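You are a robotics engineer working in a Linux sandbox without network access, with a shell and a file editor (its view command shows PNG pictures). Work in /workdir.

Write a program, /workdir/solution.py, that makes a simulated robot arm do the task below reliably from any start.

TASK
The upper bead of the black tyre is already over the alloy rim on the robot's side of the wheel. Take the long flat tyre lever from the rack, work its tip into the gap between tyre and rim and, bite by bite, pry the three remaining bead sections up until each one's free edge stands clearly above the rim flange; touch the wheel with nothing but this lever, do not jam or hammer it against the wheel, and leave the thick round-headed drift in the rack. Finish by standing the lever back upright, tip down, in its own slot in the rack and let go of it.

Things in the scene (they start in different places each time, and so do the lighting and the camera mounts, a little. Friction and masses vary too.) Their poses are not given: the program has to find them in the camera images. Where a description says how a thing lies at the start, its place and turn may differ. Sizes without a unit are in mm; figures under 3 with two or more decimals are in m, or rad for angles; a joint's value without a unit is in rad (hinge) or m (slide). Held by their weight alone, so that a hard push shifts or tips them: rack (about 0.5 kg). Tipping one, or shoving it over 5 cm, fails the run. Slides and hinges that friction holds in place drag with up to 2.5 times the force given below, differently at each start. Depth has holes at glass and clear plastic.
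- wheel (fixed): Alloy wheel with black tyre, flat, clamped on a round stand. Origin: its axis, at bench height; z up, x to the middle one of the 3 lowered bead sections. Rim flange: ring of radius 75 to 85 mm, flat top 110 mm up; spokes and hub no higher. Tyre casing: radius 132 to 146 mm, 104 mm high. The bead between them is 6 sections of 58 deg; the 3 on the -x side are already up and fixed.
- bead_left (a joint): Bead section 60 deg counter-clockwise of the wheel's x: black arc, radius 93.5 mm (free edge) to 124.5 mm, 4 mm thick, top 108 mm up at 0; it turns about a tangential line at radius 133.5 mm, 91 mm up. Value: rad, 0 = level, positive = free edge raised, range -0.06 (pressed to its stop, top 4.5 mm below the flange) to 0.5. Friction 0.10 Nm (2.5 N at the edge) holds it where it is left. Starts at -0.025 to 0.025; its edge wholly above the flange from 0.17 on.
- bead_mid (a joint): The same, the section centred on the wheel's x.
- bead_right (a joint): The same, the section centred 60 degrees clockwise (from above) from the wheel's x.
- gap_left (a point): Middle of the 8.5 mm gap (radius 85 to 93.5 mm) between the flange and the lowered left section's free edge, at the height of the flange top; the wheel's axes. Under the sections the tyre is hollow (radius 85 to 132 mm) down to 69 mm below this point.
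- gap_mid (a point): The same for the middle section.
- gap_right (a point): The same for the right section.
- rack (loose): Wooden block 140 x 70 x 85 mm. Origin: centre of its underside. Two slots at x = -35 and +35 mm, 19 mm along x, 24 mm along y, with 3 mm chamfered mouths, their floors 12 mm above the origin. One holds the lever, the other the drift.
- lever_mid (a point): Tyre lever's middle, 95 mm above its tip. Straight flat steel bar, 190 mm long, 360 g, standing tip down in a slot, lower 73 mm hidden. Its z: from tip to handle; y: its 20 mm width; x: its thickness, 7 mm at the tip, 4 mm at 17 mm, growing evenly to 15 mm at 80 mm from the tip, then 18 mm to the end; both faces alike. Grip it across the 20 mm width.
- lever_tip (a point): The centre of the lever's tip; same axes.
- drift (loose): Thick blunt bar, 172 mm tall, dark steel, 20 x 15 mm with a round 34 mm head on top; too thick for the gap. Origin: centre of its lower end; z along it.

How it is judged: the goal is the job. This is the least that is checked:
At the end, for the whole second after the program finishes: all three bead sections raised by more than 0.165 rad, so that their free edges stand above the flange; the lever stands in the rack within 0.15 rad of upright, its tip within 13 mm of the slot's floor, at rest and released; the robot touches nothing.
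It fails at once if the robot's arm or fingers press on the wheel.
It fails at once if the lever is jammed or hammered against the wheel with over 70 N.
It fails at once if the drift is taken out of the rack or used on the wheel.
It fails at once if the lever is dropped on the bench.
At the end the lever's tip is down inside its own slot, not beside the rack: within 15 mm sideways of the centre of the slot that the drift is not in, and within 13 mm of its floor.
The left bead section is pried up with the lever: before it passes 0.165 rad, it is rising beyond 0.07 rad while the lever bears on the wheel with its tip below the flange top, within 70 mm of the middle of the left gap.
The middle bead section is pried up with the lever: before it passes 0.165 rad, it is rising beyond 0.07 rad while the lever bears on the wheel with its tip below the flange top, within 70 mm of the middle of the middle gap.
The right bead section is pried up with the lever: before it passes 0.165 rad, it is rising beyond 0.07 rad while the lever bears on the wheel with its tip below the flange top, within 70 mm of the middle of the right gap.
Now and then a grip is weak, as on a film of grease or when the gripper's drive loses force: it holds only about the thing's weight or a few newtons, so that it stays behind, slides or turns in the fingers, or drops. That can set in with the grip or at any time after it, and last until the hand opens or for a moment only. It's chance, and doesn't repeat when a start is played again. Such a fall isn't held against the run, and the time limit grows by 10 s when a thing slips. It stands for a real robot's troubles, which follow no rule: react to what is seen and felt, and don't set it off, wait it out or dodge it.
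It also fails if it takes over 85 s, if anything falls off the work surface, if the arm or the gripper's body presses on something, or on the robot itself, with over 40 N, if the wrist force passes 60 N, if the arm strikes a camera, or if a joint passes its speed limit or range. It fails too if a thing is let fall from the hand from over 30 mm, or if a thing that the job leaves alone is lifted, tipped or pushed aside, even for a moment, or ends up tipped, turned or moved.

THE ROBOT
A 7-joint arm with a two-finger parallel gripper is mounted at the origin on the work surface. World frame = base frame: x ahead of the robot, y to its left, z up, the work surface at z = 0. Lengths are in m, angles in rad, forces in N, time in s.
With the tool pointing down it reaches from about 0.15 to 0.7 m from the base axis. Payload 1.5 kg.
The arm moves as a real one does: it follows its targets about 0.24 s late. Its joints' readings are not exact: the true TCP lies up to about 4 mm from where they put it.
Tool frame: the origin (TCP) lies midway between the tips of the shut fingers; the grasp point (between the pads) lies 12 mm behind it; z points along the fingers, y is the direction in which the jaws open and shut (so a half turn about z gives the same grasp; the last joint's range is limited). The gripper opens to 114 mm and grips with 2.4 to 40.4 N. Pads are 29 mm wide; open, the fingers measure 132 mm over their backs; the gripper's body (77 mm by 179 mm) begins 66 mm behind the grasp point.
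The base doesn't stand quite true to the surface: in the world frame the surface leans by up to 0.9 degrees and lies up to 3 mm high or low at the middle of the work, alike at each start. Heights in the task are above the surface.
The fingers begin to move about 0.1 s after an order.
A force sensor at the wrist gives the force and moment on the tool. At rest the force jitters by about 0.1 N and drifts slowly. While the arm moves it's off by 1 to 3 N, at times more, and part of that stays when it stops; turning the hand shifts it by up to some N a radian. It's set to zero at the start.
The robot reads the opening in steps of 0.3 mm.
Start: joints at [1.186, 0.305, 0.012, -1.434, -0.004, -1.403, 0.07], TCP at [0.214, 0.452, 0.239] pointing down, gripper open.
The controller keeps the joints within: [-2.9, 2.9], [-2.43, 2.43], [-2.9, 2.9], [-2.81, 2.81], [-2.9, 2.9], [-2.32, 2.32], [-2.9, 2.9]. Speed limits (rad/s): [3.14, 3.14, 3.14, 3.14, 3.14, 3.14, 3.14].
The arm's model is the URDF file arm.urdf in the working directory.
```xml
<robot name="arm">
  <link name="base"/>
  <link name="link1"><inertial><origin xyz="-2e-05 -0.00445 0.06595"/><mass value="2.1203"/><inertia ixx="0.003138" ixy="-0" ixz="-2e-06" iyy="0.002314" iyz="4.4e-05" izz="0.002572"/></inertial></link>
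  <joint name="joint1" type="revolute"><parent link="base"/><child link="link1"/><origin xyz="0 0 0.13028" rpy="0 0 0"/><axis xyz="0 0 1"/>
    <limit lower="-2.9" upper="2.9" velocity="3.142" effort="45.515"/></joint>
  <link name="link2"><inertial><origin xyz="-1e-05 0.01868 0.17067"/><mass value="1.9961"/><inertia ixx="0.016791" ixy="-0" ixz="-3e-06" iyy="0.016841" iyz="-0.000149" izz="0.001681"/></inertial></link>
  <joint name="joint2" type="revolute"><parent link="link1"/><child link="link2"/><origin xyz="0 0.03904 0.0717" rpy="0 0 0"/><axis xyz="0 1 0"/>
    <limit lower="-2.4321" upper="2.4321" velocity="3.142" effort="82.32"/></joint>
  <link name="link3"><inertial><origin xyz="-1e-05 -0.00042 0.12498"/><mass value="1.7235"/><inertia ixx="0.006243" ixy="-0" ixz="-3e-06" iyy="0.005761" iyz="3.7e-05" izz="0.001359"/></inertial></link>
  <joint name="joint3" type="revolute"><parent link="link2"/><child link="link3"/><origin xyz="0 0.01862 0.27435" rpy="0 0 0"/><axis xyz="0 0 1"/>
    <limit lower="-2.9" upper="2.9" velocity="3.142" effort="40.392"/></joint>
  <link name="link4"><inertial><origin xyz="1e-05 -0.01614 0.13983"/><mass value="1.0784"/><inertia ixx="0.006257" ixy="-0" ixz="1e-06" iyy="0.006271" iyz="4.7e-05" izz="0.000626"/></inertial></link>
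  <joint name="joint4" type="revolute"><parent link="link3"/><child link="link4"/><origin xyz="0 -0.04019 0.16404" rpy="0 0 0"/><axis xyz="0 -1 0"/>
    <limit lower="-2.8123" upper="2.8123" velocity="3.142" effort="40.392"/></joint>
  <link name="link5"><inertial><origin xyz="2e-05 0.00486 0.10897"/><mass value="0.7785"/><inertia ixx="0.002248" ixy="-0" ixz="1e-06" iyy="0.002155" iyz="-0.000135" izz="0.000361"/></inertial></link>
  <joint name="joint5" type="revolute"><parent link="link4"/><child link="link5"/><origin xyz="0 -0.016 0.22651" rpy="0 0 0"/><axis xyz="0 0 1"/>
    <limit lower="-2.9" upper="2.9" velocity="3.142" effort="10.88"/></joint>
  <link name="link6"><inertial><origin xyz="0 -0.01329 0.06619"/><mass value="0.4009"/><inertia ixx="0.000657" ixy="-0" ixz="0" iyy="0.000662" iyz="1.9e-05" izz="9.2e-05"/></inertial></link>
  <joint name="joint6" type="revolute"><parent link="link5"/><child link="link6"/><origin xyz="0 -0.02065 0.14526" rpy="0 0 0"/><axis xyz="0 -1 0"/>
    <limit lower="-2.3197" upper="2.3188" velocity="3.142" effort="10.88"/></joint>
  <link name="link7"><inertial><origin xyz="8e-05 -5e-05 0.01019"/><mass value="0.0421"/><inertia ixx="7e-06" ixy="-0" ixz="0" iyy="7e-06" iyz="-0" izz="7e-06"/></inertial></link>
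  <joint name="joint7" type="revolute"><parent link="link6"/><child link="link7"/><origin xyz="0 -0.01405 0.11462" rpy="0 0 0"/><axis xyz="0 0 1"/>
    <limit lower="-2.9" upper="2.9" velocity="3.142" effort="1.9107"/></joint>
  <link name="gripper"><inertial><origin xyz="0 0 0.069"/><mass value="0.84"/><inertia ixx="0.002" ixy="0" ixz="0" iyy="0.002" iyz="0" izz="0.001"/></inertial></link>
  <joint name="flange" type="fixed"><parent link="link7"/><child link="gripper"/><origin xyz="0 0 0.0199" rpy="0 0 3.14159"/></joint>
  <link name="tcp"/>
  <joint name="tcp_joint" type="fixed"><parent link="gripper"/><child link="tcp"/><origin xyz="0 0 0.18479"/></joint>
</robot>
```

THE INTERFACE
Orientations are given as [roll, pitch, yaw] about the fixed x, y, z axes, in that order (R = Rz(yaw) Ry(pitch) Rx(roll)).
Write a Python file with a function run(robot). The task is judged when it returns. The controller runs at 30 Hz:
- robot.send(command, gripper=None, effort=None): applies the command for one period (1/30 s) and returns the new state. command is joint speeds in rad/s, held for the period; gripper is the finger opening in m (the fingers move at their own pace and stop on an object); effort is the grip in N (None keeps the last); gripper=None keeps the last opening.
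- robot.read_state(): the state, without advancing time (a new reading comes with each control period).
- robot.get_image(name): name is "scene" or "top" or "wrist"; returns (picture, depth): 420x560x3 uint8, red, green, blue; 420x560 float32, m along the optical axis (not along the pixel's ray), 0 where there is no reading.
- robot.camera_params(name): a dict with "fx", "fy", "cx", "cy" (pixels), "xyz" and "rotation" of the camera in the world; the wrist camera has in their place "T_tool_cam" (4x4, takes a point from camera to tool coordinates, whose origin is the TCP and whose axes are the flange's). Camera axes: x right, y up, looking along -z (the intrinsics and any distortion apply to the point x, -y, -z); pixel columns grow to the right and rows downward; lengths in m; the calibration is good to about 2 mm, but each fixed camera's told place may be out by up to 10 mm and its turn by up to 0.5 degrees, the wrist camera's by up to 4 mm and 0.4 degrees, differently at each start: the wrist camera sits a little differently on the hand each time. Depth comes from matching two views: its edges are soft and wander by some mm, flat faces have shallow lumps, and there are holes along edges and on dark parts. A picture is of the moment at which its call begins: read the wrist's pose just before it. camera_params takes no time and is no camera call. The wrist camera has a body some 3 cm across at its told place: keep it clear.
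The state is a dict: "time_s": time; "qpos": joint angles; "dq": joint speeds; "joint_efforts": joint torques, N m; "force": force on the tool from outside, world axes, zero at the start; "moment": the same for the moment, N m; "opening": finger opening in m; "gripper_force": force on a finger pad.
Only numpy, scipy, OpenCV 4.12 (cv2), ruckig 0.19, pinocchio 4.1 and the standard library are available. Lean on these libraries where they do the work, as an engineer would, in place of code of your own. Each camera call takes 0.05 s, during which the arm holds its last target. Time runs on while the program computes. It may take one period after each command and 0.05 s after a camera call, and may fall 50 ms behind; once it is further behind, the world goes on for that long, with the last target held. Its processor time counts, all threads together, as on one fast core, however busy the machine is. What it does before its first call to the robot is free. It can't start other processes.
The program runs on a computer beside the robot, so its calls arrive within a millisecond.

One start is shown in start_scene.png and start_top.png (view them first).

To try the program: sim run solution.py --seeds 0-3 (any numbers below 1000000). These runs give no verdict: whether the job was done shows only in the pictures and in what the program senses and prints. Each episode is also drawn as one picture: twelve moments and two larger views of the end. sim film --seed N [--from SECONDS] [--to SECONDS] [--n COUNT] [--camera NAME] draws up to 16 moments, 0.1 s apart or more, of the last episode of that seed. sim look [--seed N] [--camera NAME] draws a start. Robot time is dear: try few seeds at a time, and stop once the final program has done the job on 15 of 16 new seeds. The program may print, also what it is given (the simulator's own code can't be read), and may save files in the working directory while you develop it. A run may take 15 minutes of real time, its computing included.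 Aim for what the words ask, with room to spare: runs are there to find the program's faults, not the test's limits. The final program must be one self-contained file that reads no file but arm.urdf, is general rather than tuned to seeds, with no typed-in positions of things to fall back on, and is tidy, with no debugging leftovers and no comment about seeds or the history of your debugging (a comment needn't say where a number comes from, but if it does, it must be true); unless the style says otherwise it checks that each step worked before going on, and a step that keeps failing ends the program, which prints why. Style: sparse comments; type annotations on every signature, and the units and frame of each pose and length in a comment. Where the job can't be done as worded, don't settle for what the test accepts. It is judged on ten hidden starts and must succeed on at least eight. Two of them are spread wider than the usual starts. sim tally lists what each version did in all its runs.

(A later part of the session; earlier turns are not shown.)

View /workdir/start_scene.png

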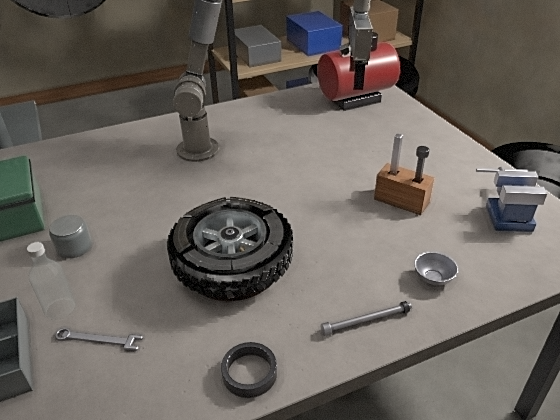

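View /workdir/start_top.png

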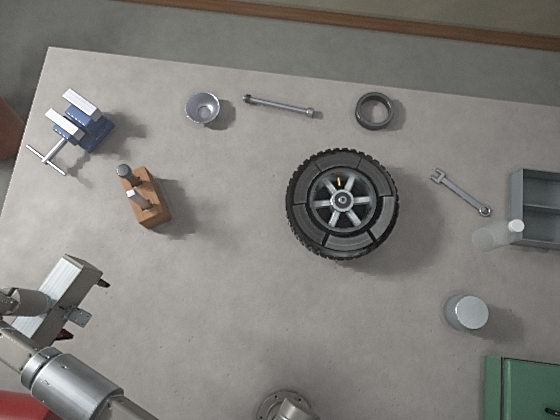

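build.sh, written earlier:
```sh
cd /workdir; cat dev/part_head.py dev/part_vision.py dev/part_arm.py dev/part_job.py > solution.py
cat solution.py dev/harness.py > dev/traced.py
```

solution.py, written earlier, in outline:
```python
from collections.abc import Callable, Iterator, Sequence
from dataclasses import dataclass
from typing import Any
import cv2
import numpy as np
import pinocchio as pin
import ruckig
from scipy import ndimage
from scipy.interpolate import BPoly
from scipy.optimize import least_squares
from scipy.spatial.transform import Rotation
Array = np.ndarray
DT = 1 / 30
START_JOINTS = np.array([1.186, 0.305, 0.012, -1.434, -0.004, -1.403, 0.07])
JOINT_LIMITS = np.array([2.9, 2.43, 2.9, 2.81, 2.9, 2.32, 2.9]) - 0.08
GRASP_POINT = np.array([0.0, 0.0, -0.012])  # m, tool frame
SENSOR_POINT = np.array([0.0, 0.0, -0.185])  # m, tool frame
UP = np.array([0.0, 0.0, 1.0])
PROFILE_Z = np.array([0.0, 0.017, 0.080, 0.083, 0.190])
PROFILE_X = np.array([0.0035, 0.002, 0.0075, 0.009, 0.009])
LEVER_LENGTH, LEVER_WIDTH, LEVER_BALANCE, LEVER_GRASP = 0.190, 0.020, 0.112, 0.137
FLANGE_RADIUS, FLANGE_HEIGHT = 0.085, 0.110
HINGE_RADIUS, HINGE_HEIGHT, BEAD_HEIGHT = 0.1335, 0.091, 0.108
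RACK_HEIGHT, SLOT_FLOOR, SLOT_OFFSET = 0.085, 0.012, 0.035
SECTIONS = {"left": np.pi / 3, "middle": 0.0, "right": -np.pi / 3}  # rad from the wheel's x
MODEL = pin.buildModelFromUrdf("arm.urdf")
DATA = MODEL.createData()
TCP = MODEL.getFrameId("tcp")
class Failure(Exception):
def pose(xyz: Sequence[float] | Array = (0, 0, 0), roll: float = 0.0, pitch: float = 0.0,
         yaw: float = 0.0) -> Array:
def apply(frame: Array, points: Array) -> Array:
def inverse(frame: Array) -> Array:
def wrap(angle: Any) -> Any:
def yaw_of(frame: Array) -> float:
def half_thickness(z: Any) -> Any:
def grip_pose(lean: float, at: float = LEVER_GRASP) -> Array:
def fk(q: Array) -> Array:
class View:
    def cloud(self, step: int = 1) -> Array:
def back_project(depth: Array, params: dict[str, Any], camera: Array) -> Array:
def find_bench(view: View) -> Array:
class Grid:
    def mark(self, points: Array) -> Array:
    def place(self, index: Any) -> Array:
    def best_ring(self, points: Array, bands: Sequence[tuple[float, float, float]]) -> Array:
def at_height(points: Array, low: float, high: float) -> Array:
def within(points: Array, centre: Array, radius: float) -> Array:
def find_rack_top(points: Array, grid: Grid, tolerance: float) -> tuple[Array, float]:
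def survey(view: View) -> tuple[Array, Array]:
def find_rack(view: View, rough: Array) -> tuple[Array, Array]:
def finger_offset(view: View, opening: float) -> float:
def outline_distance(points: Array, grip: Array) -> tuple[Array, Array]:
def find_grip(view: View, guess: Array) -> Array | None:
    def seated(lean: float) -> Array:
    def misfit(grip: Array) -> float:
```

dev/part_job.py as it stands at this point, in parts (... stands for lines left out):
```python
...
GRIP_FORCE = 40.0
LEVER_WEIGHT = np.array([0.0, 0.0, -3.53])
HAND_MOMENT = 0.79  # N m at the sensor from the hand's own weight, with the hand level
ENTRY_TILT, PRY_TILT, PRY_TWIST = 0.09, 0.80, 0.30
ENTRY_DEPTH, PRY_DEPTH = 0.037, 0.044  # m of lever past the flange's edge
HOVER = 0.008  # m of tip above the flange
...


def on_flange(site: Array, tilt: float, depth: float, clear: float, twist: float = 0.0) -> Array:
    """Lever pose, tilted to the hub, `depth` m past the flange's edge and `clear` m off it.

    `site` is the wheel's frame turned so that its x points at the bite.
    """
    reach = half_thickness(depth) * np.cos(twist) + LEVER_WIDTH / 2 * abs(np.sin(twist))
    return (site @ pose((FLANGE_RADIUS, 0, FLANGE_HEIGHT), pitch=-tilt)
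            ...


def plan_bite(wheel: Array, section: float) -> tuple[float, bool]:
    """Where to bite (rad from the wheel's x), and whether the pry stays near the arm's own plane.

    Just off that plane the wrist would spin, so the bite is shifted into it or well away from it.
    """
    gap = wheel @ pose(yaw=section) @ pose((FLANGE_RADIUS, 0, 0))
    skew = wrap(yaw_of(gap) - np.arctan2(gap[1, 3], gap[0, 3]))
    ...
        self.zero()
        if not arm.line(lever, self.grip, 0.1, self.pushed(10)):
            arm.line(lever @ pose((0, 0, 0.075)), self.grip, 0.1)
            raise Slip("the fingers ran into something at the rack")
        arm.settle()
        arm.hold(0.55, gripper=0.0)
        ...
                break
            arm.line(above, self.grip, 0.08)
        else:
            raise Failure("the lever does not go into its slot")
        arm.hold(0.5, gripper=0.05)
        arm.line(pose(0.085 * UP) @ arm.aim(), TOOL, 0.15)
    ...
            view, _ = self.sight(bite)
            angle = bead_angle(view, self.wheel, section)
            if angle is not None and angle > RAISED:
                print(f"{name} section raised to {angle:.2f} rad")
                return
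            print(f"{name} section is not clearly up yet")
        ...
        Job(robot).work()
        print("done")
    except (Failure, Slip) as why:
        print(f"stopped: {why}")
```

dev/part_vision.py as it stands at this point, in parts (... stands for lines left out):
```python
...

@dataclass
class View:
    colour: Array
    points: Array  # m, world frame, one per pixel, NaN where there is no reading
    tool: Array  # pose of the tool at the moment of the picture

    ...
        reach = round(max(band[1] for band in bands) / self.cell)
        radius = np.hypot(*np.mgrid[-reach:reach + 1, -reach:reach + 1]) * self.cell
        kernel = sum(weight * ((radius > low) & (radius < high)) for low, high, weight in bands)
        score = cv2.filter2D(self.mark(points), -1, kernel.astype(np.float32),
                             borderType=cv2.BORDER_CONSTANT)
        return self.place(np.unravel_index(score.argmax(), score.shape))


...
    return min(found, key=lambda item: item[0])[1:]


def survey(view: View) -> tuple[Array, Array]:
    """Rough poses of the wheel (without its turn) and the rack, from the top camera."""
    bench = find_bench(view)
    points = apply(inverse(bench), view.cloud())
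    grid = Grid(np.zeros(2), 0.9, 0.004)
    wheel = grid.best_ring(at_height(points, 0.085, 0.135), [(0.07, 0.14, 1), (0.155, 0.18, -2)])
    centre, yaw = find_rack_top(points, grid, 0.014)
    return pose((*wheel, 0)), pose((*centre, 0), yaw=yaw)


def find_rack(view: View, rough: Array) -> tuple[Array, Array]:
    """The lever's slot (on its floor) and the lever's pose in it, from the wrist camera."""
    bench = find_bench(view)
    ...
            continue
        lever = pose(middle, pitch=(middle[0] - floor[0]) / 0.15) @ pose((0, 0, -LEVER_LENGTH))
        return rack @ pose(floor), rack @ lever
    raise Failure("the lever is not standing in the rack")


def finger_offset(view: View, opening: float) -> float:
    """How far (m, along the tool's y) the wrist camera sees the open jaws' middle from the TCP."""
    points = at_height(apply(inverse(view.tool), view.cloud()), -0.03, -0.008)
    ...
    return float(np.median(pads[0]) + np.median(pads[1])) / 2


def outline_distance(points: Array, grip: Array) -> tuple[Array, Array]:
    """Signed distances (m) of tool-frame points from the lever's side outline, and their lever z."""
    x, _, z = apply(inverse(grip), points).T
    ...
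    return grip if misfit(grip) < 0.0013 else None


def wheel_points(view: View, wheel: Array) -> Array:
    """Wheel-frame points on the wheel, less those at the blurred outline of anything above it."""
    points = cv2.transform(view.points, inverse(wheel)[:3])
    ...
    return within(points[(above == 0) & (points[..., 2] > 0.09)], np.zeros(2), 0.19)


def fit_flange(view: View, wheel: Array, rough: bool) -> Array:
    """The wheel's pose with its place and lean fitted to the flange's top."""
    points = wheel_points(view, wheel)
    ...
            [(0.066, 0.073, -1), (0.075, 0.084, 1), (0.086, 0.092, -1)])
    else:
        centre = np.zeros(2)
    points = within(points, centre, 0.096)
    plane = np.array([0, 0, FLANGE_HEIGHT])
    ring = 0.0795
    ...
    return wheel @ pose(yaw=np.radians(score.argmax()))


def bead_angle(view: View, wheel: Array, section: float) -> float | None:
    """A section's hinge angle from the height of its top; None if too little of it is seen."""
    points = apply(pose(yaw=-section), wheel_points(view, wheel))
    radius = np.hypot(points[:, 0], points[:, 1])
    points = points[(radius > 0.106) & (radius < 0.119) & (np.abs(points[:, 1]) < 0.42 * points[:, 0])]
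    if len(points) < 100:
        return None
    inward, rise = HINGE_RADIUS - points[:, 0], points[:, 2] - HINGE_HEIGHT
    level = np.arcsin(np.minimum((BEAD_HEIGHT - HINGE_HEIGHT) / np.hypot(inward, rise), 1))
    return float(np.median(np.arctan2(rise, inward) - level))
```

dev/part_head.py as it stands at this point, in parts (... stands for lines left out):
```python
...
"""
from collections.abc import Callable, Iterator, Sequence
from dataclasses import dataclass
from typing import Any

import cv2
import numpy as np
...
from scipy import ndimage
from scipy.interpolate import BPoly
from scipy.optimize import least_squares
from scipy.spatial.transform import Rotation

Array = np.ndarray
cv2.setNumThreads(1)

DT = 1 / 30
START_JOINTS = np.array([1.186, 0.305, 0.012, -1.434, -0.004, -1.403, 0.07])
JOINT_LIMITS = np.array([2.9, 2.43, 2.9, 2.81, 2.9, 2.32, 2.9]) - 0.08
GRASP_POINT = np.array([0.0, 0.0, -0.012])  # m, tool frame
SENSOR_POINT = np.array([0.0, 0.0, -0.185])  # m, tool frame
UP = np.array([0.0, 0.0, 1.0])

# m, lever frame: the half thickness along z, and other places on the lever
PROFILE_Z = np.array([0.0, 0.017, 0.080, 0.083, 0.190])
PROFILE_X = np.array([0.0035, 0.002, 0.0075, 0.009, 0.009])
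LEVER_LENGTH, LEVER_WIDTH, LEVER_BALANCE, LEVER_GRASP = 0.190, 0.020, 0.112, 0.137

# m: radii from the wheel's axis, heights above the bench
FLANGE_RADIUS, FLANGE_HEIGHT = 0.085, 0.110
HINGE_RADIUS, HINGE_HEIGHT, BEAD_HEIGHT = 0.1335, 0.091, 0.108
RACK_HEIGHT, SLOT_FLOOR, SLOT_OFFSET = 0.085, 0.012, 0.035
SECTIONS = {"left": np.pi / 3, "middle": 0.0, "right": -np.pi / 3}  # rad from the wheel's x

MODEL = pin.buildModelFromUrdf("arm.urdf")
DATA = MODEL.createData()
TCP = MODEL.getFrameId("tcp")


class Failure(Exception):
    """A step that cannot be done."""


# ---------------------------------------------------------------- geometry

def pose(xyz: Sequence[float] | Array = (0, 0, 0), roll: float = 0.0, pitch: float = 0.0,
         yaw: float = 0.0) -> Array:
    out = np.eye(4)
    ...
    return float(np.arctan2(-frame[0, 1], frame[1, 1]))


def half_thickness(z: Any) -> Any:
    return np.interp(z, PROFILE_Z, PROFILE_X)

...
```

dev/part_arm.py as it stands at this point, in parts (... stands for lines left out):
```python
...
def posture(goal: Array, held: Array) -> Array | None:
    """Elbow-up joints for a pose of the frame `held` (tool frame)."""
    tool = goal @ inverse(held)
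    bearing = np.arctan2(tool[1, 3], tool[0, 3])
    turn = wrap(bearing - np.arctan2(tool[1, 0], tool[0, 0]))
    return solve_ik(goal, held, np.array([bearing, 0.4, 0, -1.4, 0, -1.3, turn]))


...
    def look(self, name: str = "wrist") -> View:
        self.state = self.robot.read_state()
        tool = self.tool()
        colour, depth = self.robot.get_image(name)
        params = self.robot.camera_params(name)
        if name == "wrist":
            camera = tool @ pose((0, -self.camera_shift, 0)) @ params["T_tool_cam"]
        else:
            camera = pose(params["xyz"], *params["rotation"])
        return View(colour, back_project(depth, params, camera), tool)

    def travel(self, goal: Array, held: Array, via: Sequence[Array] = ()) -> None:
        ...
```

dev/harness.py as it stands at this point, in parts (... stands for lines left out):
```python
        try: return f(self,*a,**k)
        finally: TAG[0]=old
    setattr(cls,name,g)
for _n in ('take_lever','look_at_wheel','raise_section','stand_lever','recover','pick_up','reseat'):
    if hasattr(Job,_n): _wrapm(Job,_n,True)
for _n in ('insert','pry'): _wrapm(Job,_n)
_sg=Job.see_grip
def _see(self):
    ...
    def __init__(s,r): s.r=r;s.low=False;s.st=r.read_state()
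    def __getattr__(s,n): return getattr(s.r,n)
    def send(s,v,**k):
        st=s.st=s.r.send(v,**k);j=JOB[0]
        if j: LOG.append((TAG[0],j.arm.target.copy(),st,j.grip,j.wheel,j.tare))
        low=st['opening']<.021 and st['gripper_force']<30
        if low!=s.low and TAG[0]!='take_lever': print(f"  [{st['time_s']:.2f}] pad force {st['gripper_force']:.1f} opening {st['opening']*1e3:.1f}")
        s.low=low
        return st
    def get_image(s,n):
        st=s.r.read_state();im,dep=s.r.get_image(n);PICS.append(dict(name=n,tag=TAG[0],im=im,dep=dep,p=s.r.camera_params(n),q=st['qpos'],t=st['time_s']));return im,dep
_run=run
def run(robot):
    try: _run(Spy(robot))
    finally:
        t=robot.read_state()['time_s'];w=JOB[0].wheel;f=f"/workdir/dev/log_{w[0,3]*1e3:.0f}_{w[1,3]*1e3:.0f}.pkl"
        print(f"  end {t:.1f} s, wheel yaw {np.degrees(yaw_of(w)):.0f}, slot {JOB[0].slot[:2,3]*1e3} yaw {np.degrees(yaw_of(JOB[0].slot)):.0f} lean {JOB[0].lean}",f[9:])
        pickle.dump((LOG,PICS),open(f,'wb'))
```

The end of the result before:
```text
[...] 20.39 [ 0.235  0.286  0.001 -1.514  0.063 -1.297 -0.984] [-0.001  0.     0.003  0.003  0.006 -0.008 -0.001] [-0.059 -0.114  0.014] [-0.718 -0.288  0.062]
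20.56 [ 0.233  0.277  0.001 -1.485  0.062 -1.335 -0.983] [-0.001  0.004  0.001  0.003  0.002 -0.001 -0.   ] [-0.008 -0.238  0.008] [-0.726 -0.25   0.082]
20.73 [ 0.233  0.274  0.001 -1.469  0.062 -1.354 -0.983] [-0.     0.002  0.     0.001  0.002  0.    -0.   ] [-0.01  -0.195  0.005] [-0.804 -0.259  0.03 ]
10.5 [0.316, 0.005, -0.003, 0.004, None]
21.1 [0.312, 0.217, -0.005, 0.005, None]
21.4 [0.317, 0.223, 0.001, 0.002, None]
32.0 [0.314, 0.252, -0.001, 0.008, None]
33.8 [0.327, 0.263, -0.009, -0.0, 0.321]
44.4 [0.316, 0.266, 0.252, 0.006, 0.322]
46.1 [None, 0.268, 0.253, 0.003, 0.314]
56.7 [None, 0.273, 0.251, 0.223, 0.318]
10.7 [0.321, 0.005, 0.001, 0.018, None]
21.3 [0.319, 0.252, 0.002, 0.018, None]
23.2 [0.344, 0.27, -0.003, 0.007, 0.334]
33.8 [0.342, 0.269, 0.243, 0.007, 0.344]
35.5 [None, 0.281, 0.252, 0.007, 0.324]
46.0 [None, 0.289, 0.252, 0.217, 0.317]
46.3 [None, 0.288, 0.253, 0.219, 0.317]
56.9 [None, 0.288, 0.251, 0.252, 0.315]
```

```bash
cd /workdir; sed -i 's/ENTRY_TILT, PRY_TILT, PRY_TWIST = 0.09, 0.80, 0.30/ENTRY_TILT, PRY_TILT, PRY_TWIST = 0.09, 0.85, 0.42/' dev/part_job.py; sh dev/build.sh; sim run dev/traced.py --seeds 3-8 | grep -v drawn
```

```text
seed 3: ran (57.23 s, 0.16 s of it while the program computed)
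  peaks (forces smoothed over 0.04 s; joint_speed as a share of its limit): {'wrist_N': 10.13, 'joint_speed': 0.44}
  printed:
      [0.0] take_lever
      [7.0] look_at_wheel
      [9.2] raise_section
    left section raised to 0.28 rad
      [21.6] raise_section
    middle section raised to 0.28 rad
      [33.9] raise_section
    right section raised to 0.29 rad
      [46.4] stand_lever
    done
      end 55.9 s, wheel yaw -16, slot [412.3 347.4] yaw -15 lean 0.0 dev/log_521_-107.pkl
seed 4: ran (56.59 s, 0.06 s of it while the program computed)
  peaks (forces smoothed over 0.04 s; joint_speed as a share of its limit): {'wrist_N': 6.3, 'joint_speed': 0.41}
  printed:
      [0.0] take_lever
      [6.7] look_at_wheel
      [8.9] raise_section
    left section raised to 0.28 rad
      [21.0] raise_section
    middle section raised to 0.29 rad
      [33.3] raise_section
    right section raised to 0.27 rad
      [45.7] stand_lever
    done
      end 55.2 s, wheel yaw -31, slot [564.7 323.6] yaw -8 lean 0.0 dev/log_568_-135.pkl
seed 5: ran (56.8 s, 0.13 s of it while the program computed)
  peaks (forces smoothed over 0.04 s; joint_speed as a share of its limit): {'wrist_N': 6.78, 'joint_speed': 0.43}
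  printed:
      [0.0] take_lever
      [7.0] look_at_wheel
      [8.8] raise_section
    left section raised to 0.29 rad
      [21.5] raise_section
    middle section raised to 0.29 rad
      [33.9] raise_section
    right section raised to 0.28 rad
      [46.2] stand_lever
    done
      end 55.4 s, wheel yaw 3, slot [461.8 229.4] yaw -31 lean 0.0 dev/log_531_-50.pkl
seed 6: ran (56.23 s, 0.06 s of it while the program computed)
  peaks (forces smoothed over 0.04 s; joint_speed as a share of its limit): {'wrist_N': 8.37, 'joint_speed': 0.42}
  printed:
      [0.0] take_lever
      [6.0] grip moved: 0.5 deg, [-3.1  0.  -1.2] mm (lean 0.0)
      [6.7] look_at_wheel
      [8.5] raise_section
    left section raised to 0.28 rad
      [20.9] raise_section
    middle section raised to 0.28 rad
      [33.3] raise_section
    right section raised to 0.27 rad
      [45.7] stand_lever
    done
      end 54.9 s, wheel yaw 0, slot [550. 356.] yaw 16 lean 0.0 dev/log_521_12.pkl
seed 7: ran (55.92 s, 0.05 s of it while the program computed)
  peaks (forces smoothed over 0.04 s; joint_speed as a share of its limit): {'wrist_N': 7.99, 'joint_speed': 0.42}
  printed:
      [0.0] take_lever
      [6.7] look_at_wheel
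      [8.5] raise_section
    left section raised to 0.28 rad
      [20.8] raise_section
    middle section raised to 0.28 rad
      [33.1] raise_section
    right section raised to 0.26 rad
      [45.5] stand_lever
    done
      end 54.6 s, wheel yaw -5, slot [476.6 280.8] yaw -4 lean 0.0 dev/log_482_21.pkl
seed 8: ran (55.93 s, 0.07 s of it while the program computed)
  peaks (forces smoothed over 0.04 s; joint_speed as a share of its limit): {'wrist_N': 7.87, 'joint_speed': 0.42}
  printed:
      [0.0] take_lever
      [6.0] grip moved: 0.0 deg, [-2.   0.  -1.7] mm (lean 0.0)
      [6.8] look_at_wheel
      [8.4] raise_section
    left section raised to 0.25 rad
      [20.8] raise_section
    middle section raised to 0.27 rad
      [33.2] raise_section
    right section raised to 0.26 rad
      [45.5] stand_lever
    done
      end 54.6 s, wheel yaw -2, slot [508.6 213.4] yaw -18 lean 0.0 dev/log_548_-28.pkl
6 run
```

```bash
cd /workdir; python3 - <<'E'
import re
p='dev/part_vision.py';s=open(p).read()
s=s.replace('''        score = cv2.filter2D(self.mark(points), -1, kernel.astype(np.float32),
                             borderType=cv2.BORDER_CONSTANT)
        return self.place(np.unravel_index(score.argmax(), score.shape))''','''        score = cv2.matchTemplate(self.mark(points), kernel.astype(np.float32), cv2.TM_CCORR)
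        return self.place(np.add(np.unravel_index(score.argmax(), score.shape), reach))''')
s=s.replace('''def survey(view: View) -> tuple[Array, Array]:
    """Rough poses of the wheel (without its turn) and the rack, from the top camera."""''','''def survey(view: View) -> tuple[Array, Array, Array]:
    """Rough poses of the wheel (without its turn) and the rack, and the xy (m) of other things."""''')
s=s.replace("Grid(np.zeros(2), 0.9, 0.004)","Grid(np.zeros(2), 1.0, 0.004)")
s=s.replace('''    return pose((*wheel, 0)), pose((*centre, 0), yaw=yaw)
''','''    things = cv2.morphologyEx(grid.mark(at_height(points, 0.008, 0.22)), cv2.MORPH_OPEN, np.ones((2, 2)))
    things = grid.place(np.argwhere(things))
    others = (np.linalg.norm(things - wheel, axis=1) > 0.18) & (np.linalg.norm(things - centre, axis=1) > 0.11)
    return pose((*wheel, 0)), pose((*centre, 0), yaw=yaw), things[others]
''')
a=s.index('def find_rack(view');b=s.index('def finger_offset')
s=s[:a]+'''def find_rack(view: View, rough: Array) -> tuple[Array, Array | None]:
    """Poses of the rack and of the lever, if that stands in it, from the wrist camera."""
    bench = find_bench(view)
    points = within(apply(inverse(bench), view.cloud()), rough[:3, 3], 0.14)
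    centre, yaw = find_rack_top(points, Grid(rough[:2, 3], 0.14, 0.0015), 0.004)
    yaw = yaw_of(rough) + wrap(2 * (yaw - yaw_of(rough))) / 2
    rack = bench @ pose((*centre, 0), yaw=yaw)
    points = apply(inverse(rack) @ bench, points)
    for slot in (-SLOT_OFFSET, SLOT_OFFSET):
        top = at_height(within(points, np.array([slot, 0]), 0.04), 0.193, 0.215)
        if len(top) < 100:
            continue
        top = top[top[:, 2] > np.median(top[:, 2]) - 0.003]
        middle = np.percentile(top, [5, 95], axis=0).mean(axis=0)
        if np.ptp(np.percentile(top[:, 1], [2, 98])) < 0.026:
            lean = (middle[0] - slot) / 0.15
            return rack, rack @ pose(middle, pitch=lean) @ pose(-LEVER_LENGTH * UP)
    return rack, None


'''+s[b:]
a=s.index('def outline_distance');b=s.index('def wheel_points')
s=s[:a]+'''def lever_distance(points: Array, lever: Array) -> Array:
    """Signed distances (m) of points from the lever's surface, pose and points in one frame."""
    x, y, z = ((points - lever[:3, 3]) @ lever[:3, :3]).T
    return np.max([np.abs(x) - half_thickness(z), np.abs(y) - LEVER_WIDTH / 2, z - LEVER_LENGTH, -z], axis=0)


def misfit(points: Array, lever: Array) -> float:
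    return float(np.minimum(np.abs(lever_distance(points, lever)), 0.003).mean())


def thin(points: Array, count: int) -> Array:
    return points[::len(points) // count + 1]


def find_grip(view: View, guess: Array) -> Array | None:
    """The pose of the lever between the fingers, in the tool frame; None if it is not there."""
    points = apply(inverse(view.tool), view.cloud())
    points = points[(np.abs(points[:, 1]) < 0.005) & (points[:, 2] > -0.074)]
    reach = np.linalg.norm(points - GRASP_POINT, axis=1)
    points, near = points[reach < 0.19], thin(points[reach < 0.06], 400)
    if len(near) < 150:
        return None
    edge_on = pose(yaw=np.pi / 2 * (abs(guess[1, 0]) > 0.7))

    def seated(lean: float) -> Array:
        frame = grip_pose(lean)
        local = apply(inverse(frame), near)
        top = np.percentile(local[:, 2], 90)
        cap = local[local[:, 2] > top - 0.003, 0]
        return frame @ pose((np.percentile(cap, [3, 97]).mean(), 0, top - LEVER_LENGTH)) @ edge_on

    def moved(start: Array, x: Array) -> Array:
        return pose((x[0], 0, x[1]), pitch=10 * x[2]) @ start

    grip = min([guess, *map(seated, np.arange(-1.6, 1.6, 0.05))], key=lambda item: misfit(near, item))
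    for band, scale in ((0.008, 0.001), (0.003, 0.0004)):
        z = apply(inverse(grip), points)[:, 2]
        keep = (np.abs(lever_distance(points, grip)) < band) & (z > 0.010)
        # The handle fills most of the picture; thin it out so that the blade counts too.
        bins = (z[keep] / 0.01).astype(int)
        used = points[keep][np.random.default_rng(0).random(len(bins)) < 8 / np.sqrt(np.bincount(bins)[bins])]
        if len(used) < 50:
            return None
        fit = least_squares(lambda x: lever_distance(used, moved(grip, x)), np.zeros(3),
                            loss="cauchy", f_scale=scale, x_scale=0.001, max_nfev=12)
        grip = moved(grip, fit.x)
    return grip if misfit(near, grip) < 0.0015 else None


def scene_points(view: View) -> Array:
    """The view's points, with NaN on the hand and at depth edges."""
    ahead = cv2.transform(view.points, inverse(view.tool)[:3])[..., 2]
    hand = cv2.dilate((ahead < 0.01).astype(np.uint8), np.ones((11, 11), np.uint8)) > 0
    known = np.isfinite(ahead)
    jump = (cv2.dilate(np.where(known, ahead, -9), np.ones((3, 3), np.uint8))
            - cv2.erode(np.where(known, ahead, 9), np.ones((3, 3), np.uint8)))
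    return np.where((hand | (jump > 0.012))[..., None], np.nan, view.points)


def fit_loose_lever(points: Array, start: Array) -> Array:
    def moved(x: Array) -> Array:
        return start @ pose(x[:3] + LEVER_GRASP * UP, *(10 * x[3:5]), 80 * x[5]) @ pose(-LEVER_GRASP * UP)

    lever = moved(least_squares(lambda x: lever_distance(points, moved(x)), np.zeros(6), loss="cauchy",
                                f_scale=0.0015, x_scale=0.001, max_nfev=12).x)
    z = apply(inverse(lever), points[np.abs(lever_distance(points, lever)) < 0.003])[:, 2]
    return lever @ pose((np.percentile(z, 98) - LEVER_LENGTH) * UP) if len(z) else lever


def find_loose_lever(view: View, wheel: Array, rack: Array, others: Array) -> Array | None:
    """The lever's pose wherever it has fallen: the best fit to anything new in the scene."""
    points = scene_points(view)
    x, y, height = cv2.split(cv2.transform(points, inverse(wheel)[:3]))
    height = np.where(np.hypot(x, y) < 0.16, height, cv2.transform(points, inverse(find_bench(view))[:3])[..., 2])
    floor = np.select([np.hypot(x, y) < 0.094, np.hypot(x, y) < 0.16], [0.114, 0.129], 0.007)
    x, y, _ = cv2.split(cv2.transform(points, inverse(rack)[:3]))
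    floor[(np.abs(x) < 0.078) & (np.abs(y) < 0.043)] = 0.19
    new = (height > floor) & (height < 0.31)
    new[new] = np.isinf(KDTree(others).query(points[new][:, :2], distance_upper_bound=0.018)[0])
    labels, count = ndimage.label(ndimage.binary_dilation(new, iterations=3))
    found = []
    for label in 1 + np.flatnonzero(np.bincount(labels[new], minlength=count + 1)[1:] > 150):
        blob = thin(points[new & (labels == label)].astype(float), 250)
        middle = blob.mean(axis=0)
        along = np.linalg.svd(blob - middle, full_matrices=False)[2][0]
        for axis in (along, -along, UP):
            end = np.percentile((blob - middle) @ axis, 98)
            frame = pose(middle - 0.006 * (UP - axis[2] * axis), 0, np.arccos(axis[2]), np.arctan2(axis[1], axis[0]))
            for turn in (0, np.pi / 2):
                lever = fit_loose_lever(blob, frame @ pose((end - LEVER_LENGTH) * UP, yaw=turn))
                # Where only the handle shows, the hidden tip is the lower end.
                found.append((misfit(blob, lever) - 0.0002 * lever[2, 2], lever))
    best = min(found, key=lambda item: item[0], default=(np.inf, None))
    return best[1] if best[0] < 0.0012 else None


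'''+s[b:]
s=s.replace('''def fit_flange(view: View, wheel: Array, rough: bool)''','def fit_flange(view: View, wheel: Array)')
a=s.index('    if rough:');b=s.index('    points = within(points, centre, 0.096)')
s=s[:a]+'''    centre = Grid(np.zeros(2), 0.135, 0.0015).best_ring(
        at_height(points, FLANGE_HEIGHT - 0.006, FLANGE_HEIGHT + 0.006),
        [(0.066, 0.073, -1), (0.075, 0.084, 1), (0.086, 0.092, -1)])
'''+s[b:]
s=s.replace("    colour: Array\n","")
open(p,'w').write(s)
p='dev/part_head.py';s=open(p).read()
s=s.replace("from scipy.spatial.transform import Rotation\n","from scipy.spatial import KDTree\n")
open(p,'w').write(s)
p='dev/part_arm.py';s=open(p).read()
s=s.replace("colour, depth = self","_, depth = self").replace("View(colour, ","View(")
open(p,'w').write(s)
E
cat > dev/part_job.py <<'E'
# ---------------------------------------------------------------- planning

def on_flange(site: Array, tilt: float, depth: float, clear: float, twist: float = 0.0) -> Array:
    """Lever pose, tilted to the hub, `depth` m past the flange's edge and `clear` m off it.

    `site` is the wheel's frame turned so that its x points at the bite.
    """
    reach = half_thickness(depth) * np.cos(twist) + LEVER_WIDTH / 2 * abs(np.sin(twist))
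    return (site @ pose((FLANGE_RADIUS, 0, FLANGE_HEIGHT), pitch=-tilt)
            @ pose((reach + clear, 0, -depth), yaw=twist))


def plan_bite(wheel: Array, section: float) -> tuple[float, bool]:
    """Where to bite (rad from the wheel's x), and whether the pry stays near the arm's own plane.

    Just off that plane the wrist would spin, so the bite is shifted into it or well away from it.
    """
    gap = wheel @ pose(yaw=section) @ pose((FLANGE_RADIUS, 0, 0))
    skew = wrap(yaw_of(gap) - bearing(gap))
    if abs(skew) < 0.38:
        return section - np.clip(skew, -0.12, 0.12), True
    return section + np.sign(skew) * np.clip(0.55 - abs(skew), 0, 0.15), False


def plan_lean(wheel: Array, slot: Array) -> float:
    """The least lean of the hand on the lever that reaches both the rack and the wheel's far side."""
    far_side = on_flange(pose(wheel[:3, 3], yaw=bearing(wheel)), ENTRY_TILT, -0.03, 0)
    for lean in (0.0, 0.08, 0.16, 0.24):
        joints = [posture(place, grip_pose(lean)) for place in (slot @ pose(0.1 * UP), far_side)]
        if all(q is not None and q[3] < -0.7 for q in joints):
            return lean
    return 0.32


def hand_hits(tool: Array, points: Array) -> bool:
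    """Whether any point (m, world frame) lies in the half-open fingers, the hand or its camera."""
    local = apply(inverse(tool), points)
    local[:, 1] = np.abs(local[:, 1])
    return any(((local > low) & (local < high)).all(axis=1).any() for low, high in HAND_BOXES)


def plan_standing(rack: Array, slot: Array, grip: Array) -> Array | None:
    """The lowest pose of the lever in its slot that the hand reaches clear of the drift."""
    head = np.mgrid[-1:2, -1:2, 0:1].reshape(3, -1).T * 0.017 + (2 * rack - slot)[:3, 3] + 0.198 * UP
    drift = np.vstack([head - drop * UP for drop in np.arange(0, 0.1, 0.015)])
    for gap in (0.0, 0.012, 0.024):
        for turn in (0.0, np.pi):
            place = slot @ pose(gap * UP, yaw=turn)
            if not hand_hits(place @ inverse(grip), drift) and all(
                    posture(slot @ pose(height * UP, yaw=turn), grip) is not None for height in (gap, 0.09)):
                return place
    return None


def plan_pick(lever: Array, obstacles: Array, rack: Array, slot: Array) -> Array | None:
    """A grip (lever in the tool frame) on the fallen lever from which it can be stood in the rack."""
    options = product((0, np.pi, np.pi / 2, -np.pi / 2), (0, 0.25, -0.25, 0.5, -0.5, 0.8, -0.8, 1.0, -1.0),
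                      (LEVER_GRASP, 0.152, 0.167), (0, 0.005, 0.009, 0.013))

    def cost(option: tuple[float, float, float, float]) -> float:
        turn, lean, at, shallow = option
        return 0.6 * abs(np.sin(turn)) + abs(lean) + 5 * (at - LEVER_GRASP) + 30 * shallow

    for turn, lean, at, shallow in sorted(options, key=cost):
        grip = grip_pose(lean, at) @ pose((np.sign(lean) * shallow, 0, 0), yaw=turn)
        tool = lever @ inverse(grip)
        if (tool[2, 2] < -0.5 and not hand_hits(tool, obstacles)
                and all(posture(tool @ pose(-back * UP), TOOL) is not None for back in (0, 0.08))
                and plan_standing(rack, slot, grip) is not None):
            return grip
    return None


# ---------------------------------------------------------------- the job

class Job:
    """Each stage returns the next one, or None when all is done."""

    def __init__(self, robot: Any) -> None:
        self.arm = Arm(robot)
        self.wheel, self.rack, self.others = survey(self.arm.look("top"))
        self.wheel_seen = False
        self.slot: Array | None = None  # pose of the floor of the lever's slot
        self.lean = 0.0  # rad, planned between hand and lever
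        self.grip = grip_pose(0.0)  # lever in the tool frame, as last seen
        self.tare = np.zeros(6)  # N and N m, world axes
        self.todo = list(SECTIONS)

    def work(self) -> None:
        stage, mishaps = self.start_at_rack, 0
        while stage:
            try:
                stage = stage()
            except Slip as why:
                mishaps += 1
                if mishaps > 5:
                    raise Failure(f"{why}, after five recoveries") from why
                print(f"recovering: {why}")
                stage = self.recover

    # ---- senses and hand

    def wrench(self) -> Array:
        """Force (N) and moment (N m) at the sensor, world axes, less the weights of hand and lever."""
        tool = self.arm.tool()
        balance = tool[:3, :3] @ (apply(self.grip, LEVER_BALANCE * UP) - SENSOR_POINT)
        moment = np.cross(balance, LEVER_WEIGHT) + HAND_MOMENT * np.cross(UP, tool[:3, 2])
        return np.r_[self.arm.state["force"] - LEVER_WEIGHT, self.arm.state["moment"] - moment]

    def zero(self) -> None:
        samples = []
        for _ in range(3):
            self.arm.hold(DT)
            samples.append(self.wrench())
        self.tare = np.mean(samples, axis=0)

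    def load(self, depth: float = 0.0) -> tuple[float, float]:
        """Contact force (N) `depth` m from the tip, along the lever's x and z.

        The x part comes from the moment, which drifts far less than the force.
        """
        axes = (self.arm.tool() @ self.grip)[:3, :3]
        force, moment = (self.wrench() - self.tare).reshape(2, 3) @ axes
        arm = depth * UP - apply(inverse(self.grip), SENSOR_POINT)
        return (moment[1] + arm[0] * force[2]) / arm[2], force[2]

    def pushed(self, limit: float) -> Callable[[], bool]:
        """A test for an upward force of over `limit` N."""
        return lambda: self.wrench()[2] - self.tare[2] > limit

    def lever(self) -> Array:
        return self.arm.aim() @ self.grip

    def feel_grip(self) -> None:
        if not 0.014 < self.arm.state["opening"] < 0.027:
            self.arm.watch = None
            raise Slip("the lever is out of the fingers")

    def close_hand(self) -> None:
        self.arm.settle()
        self.arm.hold(0.55, gripper=0.0, effort=GRIP_FORCE)
        self.arm.watch = self.feel_grip

    def open_hand(self, seconds: float) -> None:
        self.arm.watch = None
        self.arm.hold(seconds, gripper=HALF_OPEN)

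    def see_grip(self) -> View:
        for _ in range(3):
            view = self.arm.look()
            grip = find_grip(view, self.grip)
            if grip is not None:
                self.grip = grip
                return view
            self.arm.hold(0.1)
        raise Slip("the lever is not seen in the hand")

    def grip_is_good(self) -> bool:
        turned = (inverse(grip_pose(self.lean)) @ self.grip)[0, 0] < np.cos(0.14)
        shifted = np.abs(apply(inverse(self.grip), GRASP_POINT) - LEVER_GRASP * UP).max() > 0.012
        return not (turned or shifted or self.arm.state["gripper_force"] < 0.3 * GRIP_FORCE)

    def check_grip(self) -> View:
        view = self.see_grip()
        if not self.grip_is_good():
            raise Slip("the fingers have lost their hold on the lever")
        return view

    # ---- rack

    def start_at_rack(self) -> Stage | None:
        """See that the lever stands in the rack, and take it if there is work left."""
        arm = self.arm
        arm.travel(self.rack @ pose((-0.04, 0, 0.265), np.pi, -0.3), TOOL)
        arm.settle()
        if self.slot is None:
            arm.camera_shift = finger_offset(arm.look(), arm.state["opening"])
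        rack, lever = find_rack(arm.look(), self.rack)
        if lever is None:
            raise (Failure if self.slot is None else Slip)("the lever is not standing in the rack")
        side = np.sign(apply(inverse(rack), lever[:3, 3])[0])
        self.rack, self.slot = rack, rack @ pose((side * SLOT_OFFSET, 0, SLOT_FLOOR))
        if not self.todo:
            return None
        self.take_lever(lever)
        return self.work_on_wheel

    def take_lever(self, lever: Array) -> None:
        arm = self.arm
        self.lean = plan_lean(self.wheel, self.slot)
        self.grip = grip_pose(self.lean)
        self.open_hand(DT)
        arm.travel(lever @ pose(0.075 * UP), self.grip)
        self.zero()
        if not arm.line(lever, self.grip, 0.1, self.pushed(10)):
            raise Slip("the fingers ran into something at the rack")
        self.close_hand()
        arm.line(self.slot @ pose(0.04 * UP), self.grip, 0.08)
        arm.hold(0.2)
        self.check_grip()
        arm.line(self.slot @ pose(0.092 * UP), self.grip, 0.15)

    def beside_rack(self) -> Array:
        """A point (m, world frame) that leads the tip round the drift, on the wheel's side."""
        side = np.sign(apply(inverse(self.slot), self.wheel[:3, 3])[1])
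        return apply(self.slot, np.array([0, side * 0.09, 0.17]))

    def over_slot(self) -> bool:
        return bool(np.linalg.norm(self.lever()[:2, 3] - self.slot[:2, 3]) < 0.02)

    def stand_lever(self) -> Stage:
        arm = self.arm
        goal = plan_standing(self.rack, self.slot, self.grip)
        if goal is None:
            raise Failure("the lever cannot be stood in the rack as it is held")
        mouth = RACK_HEIGHT - apply(inverse(self.rack), goal[:3, 3])[2]  # m above the goal
        above = goal @ pose((mouth + 0.015) * UP)
        if not self.over_slot():
            arm.travel(above, self.grip, [self.lever()[:3, 3] + 0.07 * UP, self.beside_rack()])
        for shift in ((0, 0), (0, 0.004), (0, -0.004), (0.006, 0), (-0.006, 0)):
            arm.settle()
            self.see_grip()
            place = goal @ pose((*shift, 0))
            entered = apply(inverse(goal), self.lever()[:3, 3])[2] < mouth - 0.005
            if not entered:
                arm.line(place @ pose((mouth + 0.006) * UP), self.grip, 0.06)
            self.zero()
            if ((entered or arm.line(place @ pose((mouth - 0.015) * UP), self.grip, 0.035, self.pushed(5)))
                    and arm.line(place @ pose(0.004 * UP), self.grip, 0.07, self.pushed(7))):
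                arm.line(place @ pose(-0.001 * UP), self.grip, 0.015, self.pushed(3))
            arm.settle()
            self.see_grip()
            if apply(inverse(goal), (arm.tool() @ self.grip)[:3, 3])[2] < 0.005:
                self.open_hand(0.4)
                arm.line(pose(0.085 * UP) @ arm.aim(), TOOL, 0.18)
                return self.start_at_rack
            print("the lever did not reach the slot's floor; trying again")
            arm.line(above, self.grip, 0.08)
        raise Failure("the lever does not go into its slot")

    # ---- wheel

    def work_on_wheel(self) -> Stage:
        arm = self.arm
        over = pose((*self.wheel[:2, 3], 0.16), yaw=bearing(self.wheel))
        arm.travel(over, self.grip, [self.lever()[:3, 3] + 0.05 * UP, self.beside_rack()])
        if not self.wheel_seen:
            arm.settle()
            view = self.check_grip()
            self.wheel = find_wheel_turn(view, fit_flange(view, find_bench(view) @ self.wheel))
            self.wheel_seen = True
        while self.todo:
            self.raise_section(self.todo[0])
            self.todo.pop(0)
        return self.stand_lever

    def raise_section(self, name: str) -> None:
        arm = self.arm
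        bite, planar = plan_bite(self.wheel, SECTIONS[name])
        hover = on_flange(self.wheel @ pose(yaw=bite), ENTRY_TILT, -HOVER, 0.0012)
        arm.travel(hover, self.grip, [hover[:3, 3] + 0.012 * UP])
        misses = bites = 0
        while True:
            # Lever and flange are measured in one picture, so that the camera's own errors cancel.
            arm.settle()
            view = self.check_grip()
            self.wheel = fit_flange(view, self.wheel)
            angle = bead_angle(view, self.wheel, SECTIONS[name])
            if angle > RAISED:
                print(f"{name} section raised to {angle:.2f} rad")
                return
            if misses == len(ENTRIES):
                raise Failure(f"the tip does not go into the {name} gap")
            if bites == 3:
                raise Failure(f"the {name} section stays at {angle:.2f} rad")
            site = self.wheel @ pose(yaw=bite)
            if self.insert(site, *ENTRIES[misses]):
                self.pry(site, planar, PRY_TWIST + 0.08 * bites)
                bites += 1
                self.check_grip()
            else:
                print(f"the tip missed the {name} gap; trying again")
                misses += 1
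            if not arm.line(on_flange(site, ENTRY_TILT, -HOVER, 0.0015), self.grip, 0.09,
                            lambda: self.load()[1] < -20):
                raise Slip("the lever is caught in the gap")

    def insert(self, site: Array, dip: float, outside: float) -> bool:
        """Dip the tip (m) just outside the flange, draw it in to the flange's side and slide it down."""
        arm = self.arm
        self.zero()
        if not arm.line(on_flange(site, ENTRY_TILT, dip, outside), self.grip, 0.025, self.pushed(5)):
            return False
        arm.hold(0.4)
        if self.pushed(5)():
            return False
        arm.line(on_flange(site, ENTRY_TILT, dip, -PRESS), self.grip, 0.01)
        arm.hold(0.2)

        def sink(s: float) -> Array:
            return on_flange(site, ENTRY_TILT, dip + (ENTRY_DEPTH - dip) * s * (1 + 2 * s) / 3, -PRESS)

        return arm.trace(sink, self.grip, 1.3, self.pushed(6))

    def pry(self, site: Array, planar: bool, twist: float) -> None:
        """Lever the bead up over the flange's edge, twist (rad) to lift it further, and stand up again."""
        arm = self.arm
        pivot = pose(PRY_DEPTH * UP)
        held = self.grip @ pivot
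        twist *= np.sign(arm.target[6]) or 1.0
        clear, stroke = -PRESS, 0.0

        def place(s: float, off: float) -> Array:
            tilt = np.interp(s, [0, 0.85], [ENTRY_TILT, PRY_TILT])
            depth = np.interp(s, [0.4, 0.8], [ENTRY_DEPTH, PRY_DEPTH])
            return on_flange(site, tilt, depth, off, np.interp(s, [0.7, 1], [0, twist])) @ pivot

        def lever_up(s: float) -> Array:
            nonlocal clear, stroke
            stroke = s
            clear = np.clip(clear + 0.0008 * (self.load(PRY_DEPTH)[0] - FULCRUM_FORCE) * DT, -0.006, 0.004)
            return place(s, clear)

        def stand_up(s: float) -> Array:
            return place(stroke * (1 - s), clear + s * (0.001 - clear))

        def overloaded(across: float, along: float) -> Callable[[], bool]:
            return lambda: bool((np.abs(self.load(PRY_DEPTH)) > (across, along)).any())

        if arm.trace(lever_up, held, 2.8, overloaded(9, 20), planar):
            arm.hold(0.3)
        if not arm.trace(stand_up, held, 1.6, overloaded(20, 35), planar):
            raise Slip("the lever is caught in the gap")

    # ---- after a slip

    def recover(self) -> Stage:
        arm = self.arm
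        arm.settle()
        if arm.watch:
            grip = find_grip(arm.look(), self.grip)
            if grip is None:
                raise Slip("the lever is felt in the hand but not seen")
            self.grip = grip
            self.draw_out()
            return self.stand_lever
        self.open_hand(DT)
        arm.line(pose(np.clip(0.26 - arm.aim()[2, 3], 0.01, 0.15) * UP) @ arm.aim(), TOOL, 0.2, planar=True)
        if self.over_slot():
            arm.travel(self.rack @ pose((-0.04, 0, 0.265), np.pi, -0.3), TOOL)
            arm.settle()
            if find_rack(arm.look(), self.rack)[1] is not None:
                return self.start_at_rack
        return self.pick_up

    def draw_out(self) -> None:
        """Pull the lever along its length until its tip is above the wheel, if it is in it."""
        lever = inverse(self.wheel) @ self.lever()
        if np.hypot(*lever[:2, 3]) < 0.15 and lever[2, 3] < 0.125:
            pull = min((0.13 - lever[2, 3]) / max(lever[2, 2], 0.3), 0.1)
            self.arm.line(self.lever() @ pose(pull * UP), self.grip, 0.08, planar=True)
            self.arm.settle()
            self.see_grip()

    def search(self) -> tuple[Array, View]:
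        arm = self.arm
        for spot in (self.lever(), self.wheel, (self.wheel + self.rack) / 2, self.rack):
            reach = np.clip(np.hypot(*spot[:2, 3]) - 0.06, 0.25, 0.58)
            arm.travel(pose(yaw=bearing(spot)) @ pose((reach, 0, 0.32), np.pi, -0.3), TOOL)
            arm.settle()
            view = arm.look()
            lever = find_loose_lever(view, self.wheel, self.rack, self.others)
            if lever is not None:
                return lever, view
        raise Failure("the fallen lever is not to be found")

    def pick_up(self) -> Stage:
        arm = self.arm
        self.arm.hold(DT, gripper=0.11)
        lever, view = self.search()
        points = within(scene_points(view)[::2, ::2].reshape(-1, 3), apply(lever, LEVER_GRASP * UP), 0.25)
        grip = plan_pick(lever, points[lever_distance(points, lever) > 0.005], self.rack, self.slot)
        if grip is None:
            raise Failure("the fallen lever lies where the hand cannot take it safely")
        self.grip = grip
        self.open_hand(DT)
        ready = lever @ inverse(grip) @ pose(-0.07 * UP)
        arm.travel(ready, TOOL, [np.r_[ready[:2, 3], max(ready[2, 3], 0.26)]])
        arm.settle()
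        points = scene_points(arm.look()).reshape(-1, 3).astype(float)
        points = points[(lever_distance(points, lever) < 0.005) & (points[:, 2] > lever[2, 3] - 0.002)]
        if len(points) > 150:
            lever = fit_loose_lever(thin(points, 400), lever)
        self.zero()
        if not (arm.line(lever @ inverse(grip) @ pose(-0.015 * UP), TOOL, 0.09, self.pushed(6))
                and arm.line(lever, grip, 0.03, self.pushed(4))):
            raise Slip("the fingers ran into something beside the lever")
        self.close_hand()
        edge_on = arm.state["opening"] < 0.019
        if edge_on != (abs(grip[1, 0]) > 0.7):
            self.grip = grip @ pose(yaw=np.pi / 2)
        self.draw_out()
        arm.line(pose(max(0.15 - self.lever()[2, 3], 0.02) * UP) @ arm.aim(), TOOL, 0.15, planar=True)
        arm.settle()
        self.see_grip()
        return self.work_on_wheel if self.todo and self.grip_is_good() else self.stand_lever


def run(robot: Any) -> None:
    try:
        Job(robot).work()
        print("done: three sections up and the lever back in its slot")
    except Failure as why:
        print(f"stopped: {why}")
E
python3 - <<'E'
p='/workdir/dev/part_head.py';s=open(p).read()
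s=s.replace("from typing import Any\n","from itertools import product\nfrom typing import Any\n")
s=s.replace("Array = np.ndarray\n","Array = np.ndarray\nStage = Callable[[], Any]\n")
s=s.replace('''UP = np.array([0.0, 0.0, 1.0])
''','''UP = np.array([0.0, 0.0, 1.0])
TOOL = np.eye(4)  # the TCP, as a frame held by the tool
GRIP_FORCE = 40.0  # N
HALF_OPEN = 0.05  # m between the pads
HAND_MOMENT = 0.79  # N m at the sensor from the hand's own weight, with the hand level
# m, tool frame, y >= 0, with margins: corners of a finger's sweep, the body, the camera and the wrist
HAND_BOXES = np.array([[(-0.0165, 0.006, -0.080), (0.0165, 0.040, 0.002)],
                       [(-0.043, -1.0, -0.210), (0.043, 0.095, -0.074)],
                       [(0.040, -1.0, -0.195), (0.112, 0.035, -0.138)],
                       [(-0.060, -1.0, -0.380), (0.060, 0.070, -0.210)]])
''')
s=s.replace('''0.112, 0.137
''','''0.112, 0.137
LEVER_WEIGHT = np.array([0.0, 0.0, -3.53])  # N, world axes
''')
s=s.replace('''
MODEL = pin''','''
ENTRY_TILT, PRY_TILT, PRY_TWIST = 0.09, 0.85, 0.42  # rad: tilts to the hub, twist about the lever's z
ENTRY_DEPTH, PRY_DEPTH = 0.037, 0.044  # m of lever past the flange's edge
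HOVER = 0.008  # m of tip above the flange
PRESS = 0.0012  # m that the lever is aimed into the flange's side, to keep it in touch
FULCRUM_FORCE = 1.5  # N, net, on the flange while prying
# m below the flange's top and outside its edge at which the tip starts, try by try
ENTRIES = ((0.0013, 0.0012), (0.0025, 0.0020), (0.0015, 0.0002), (0.0035, 0.0030))
RAISED = 0.22  # rad, with a margin over the 0.17 at which the edge clears the flange

MODEL = pin''')
s=s.replace('''    """A step that cannot be done."""
''','''    """A step that cannot be done."""


class Slip(Exception):
    """The lever is not held, or not standing, as it should be."""
''')
s=s.replace('''def half_thickness''','''def bearing(frame: Array) -> float:
    """The direction (rad) of a frame's origin from the robot's base."""
    return float(np.arctan2(frame[1, 3], frame[0, 3]))


def half_thickness''')
open(p,'w').write(s)
p='/workdir/dev/part_arm.py';s=open(p).read()
s=s.replace('''    bearing = np.arctan2(tool[1, 3], tool[0, 3])
    turn = wrap(bearing - np.arctan2(tool[1, 0], tool[0, 0]))
    return solve_ik(goal, held, np.array([bearing, 0.4''','''    turn = wrap(bearing(tool) - np.arctan2(tool[1, 0], tool[0, 0]))
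    return solve_ik(goal, held, np.array([bearing(tool), 0.4''')
open(p,'w').write(s)
p='/workdir/dev/part_vision.py';s=open(p).read()
s=s.replace('''section: float) -> float | None:
    """A section's hinge angle from the height of its top; None if too little of it is seen."""''','''section: float) -> float:
    """The hinge angle (rad) of the section `section` rad from the wheel's x, from its top's height."""''')
s=s.replace('''    if len(points) < 100:
        return None
    inward''','''    if len(points) < 100:
        raise Failure("the bead section is not in view")
    inward''')
open(p,'w').write(s)
p='/workdir/dev/harness.py';s=open(p).read()
s=s.replace("('take_lever','look_at_wheel','raise_section','stand_lever','recover','pick_up','reseat')","('take_lever','work_on_wheel','stand_lever','recover','pick_up','reseat')").replace("('insert','pry')","('insert','pry','raise_section','start_at_rack')")
s=s.replace('''        st=s.st=s.r.send(v,**k);j=JOB[0]
''','''        k=s.fault(k)
        st=s.st=s.r.send(v,**k);j=JOB[0]
''')
s=s.replace('''    def get_image(s,n):''','''    phase=0
    def fault(s,k):
        if not FAULT: return k
        kind,t0,dur=FAULT;t=s.st['time_s']
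        if s.phase==0 and t>=t0:
            s.phase=1;print(f'  [{t:.1f}] EMULATED {kind}')
            return dict(effort=2.4) if kind=='weak' else dict(gripper=.024)
        if s.phase==1:
            if k.get('gripper',0)>0: s.phase=2;return {**k,'effort':40}
            if t>=t0+dur: s.phase=2;return dict(gripper=0,effort=40)
            if 'effort' in k: k['effort']=2.4
        return k
    def get_image(s,n):''')
s=s.replace("LOG=[];","FAULT=None\nLOG=[];").replace('''f=f"/workdir/dev/log_{w[0,3]*1e3:.0f}_{w[1,3]*1e3:.0f}.pkl"''','''f=f"/workdir/dev/log_{w[0,3]*1e3:.0f}_{w[1,3]*1e3:.0f}_{FAULT[1] if FAULT else ''}.pkl"''')
open(p,'w').write(s)
E
cat > dev/fault.sh <<'E'
# usage: fault.sh seed kind t0 dur
cd /workdir; sed "s/^FAULT=None/FAULT=('$2',$3,$4)/" dev/traced.py > dev/f_$1.py; sim run dev/f_$1.py --seeds $1
E
sh dev/build.sh; python3 -c "import solution"
cat > dev/kin2.py <<'E'
import sys; sys.path.insert(0,'.')
from solution import *
import solution as S
np.set_printoptions(precision=2,suppress=True,linewidth=200)
class R:
    def __init__(s): s.q=START_JOINTS.copy();s.t=0;s.Q=[];s.V=[]
    def read_state(s): return dict(qpos=s.q.copy(),dq=np.zeros(7),force=np.zeros(3),moment=np.zeros(3),opening=.02,gripper_force=40,time_s=s.t)
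    def send(s,v,**k): s.q=s.q+v*DT;s.t+=DT;s.Q.append(s.q);s.V.append(v);return s.read_state()
rng=np.random.default_rng(1);bad=0;res=[]
for i in range(int(sys.argv[1])):
    w=(rng.uniform(.40,.63),rng.uniform(-.19,.08));wy=rng.uniform(-.8,.8)
    while 1:
        r=(rng.uniform(.32,.64),rng.uniform(.18,.44))
        if np.hypot(r[0]-w[0],r[1]-w[1])>.27: break
    ry=rng.uniform(-.8,.8);side=rng.choice([-1,1])
    W=pose((*w,0),yaw=wy);K=pose((*r,0),yaw=ry);rob=R();j=Job.__new__(Job);j.arm=Arm(rob);j.arm.look=lambda n='':None
    j.wheel=W;j.rack=K;j.wheel_seen=True;j.slot=None;j.lean=0;j.grip=grip_pose(0);j.tare=np.zeros(6);j.todo=list(SECTIONS)
    S.finger_offset=lambda *a:0;S.find_rack=lambda *a:(K,K@pose((side*.035,0,.012)));S.find_grip=lambda v,g:g;S.fit_flange=lambda v,w:w
    c=[0]
    def ba(*a): c[0]+=1;return .3*(c[0]%2==0)
    S.bead_angle=ba;S.print=lambda *a:None;j.wrench=lambda:np.zeros(6);j.load=lambda d=0:(1.5,0)
    try: j.work();e=''
    except Failure as x: e=str(x);bad+=1
    Q=np.array(rob.Q);V=np.array(rob.V);A=np.abs(np.diff(V,axis=0)).max()/DT
    tips=np.array([apply(inverse(K)@fk(q)@j.grip,np.zeros(3)) for q in Q[150:]])
    dd=np.hypot(tips[:,0]+side*.035,tips[:,1])[tips[:,2]<.19].min()
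    if e or np.abs(V).max()>1.9 or Q[:,3].min()<-2.6 or A>25 or dd<.045: print(np.array(w),round(wy,2),np.array(r),round(ry,2),side,j.lean,e,'t',round(rob.t,1),'vmax',np.abs(V).max().round(2),'acc',A.round(0),'q4',Q[:,3].min().round(2),'q7',np.abs(Q[:,6]).max().round(2),'drift',dd.round(3))
    res.append(rob.t)
print(bad,np.mean(res))
E
OMP_NUM_THREADS=1 python3 dev/kin2.py 150
```

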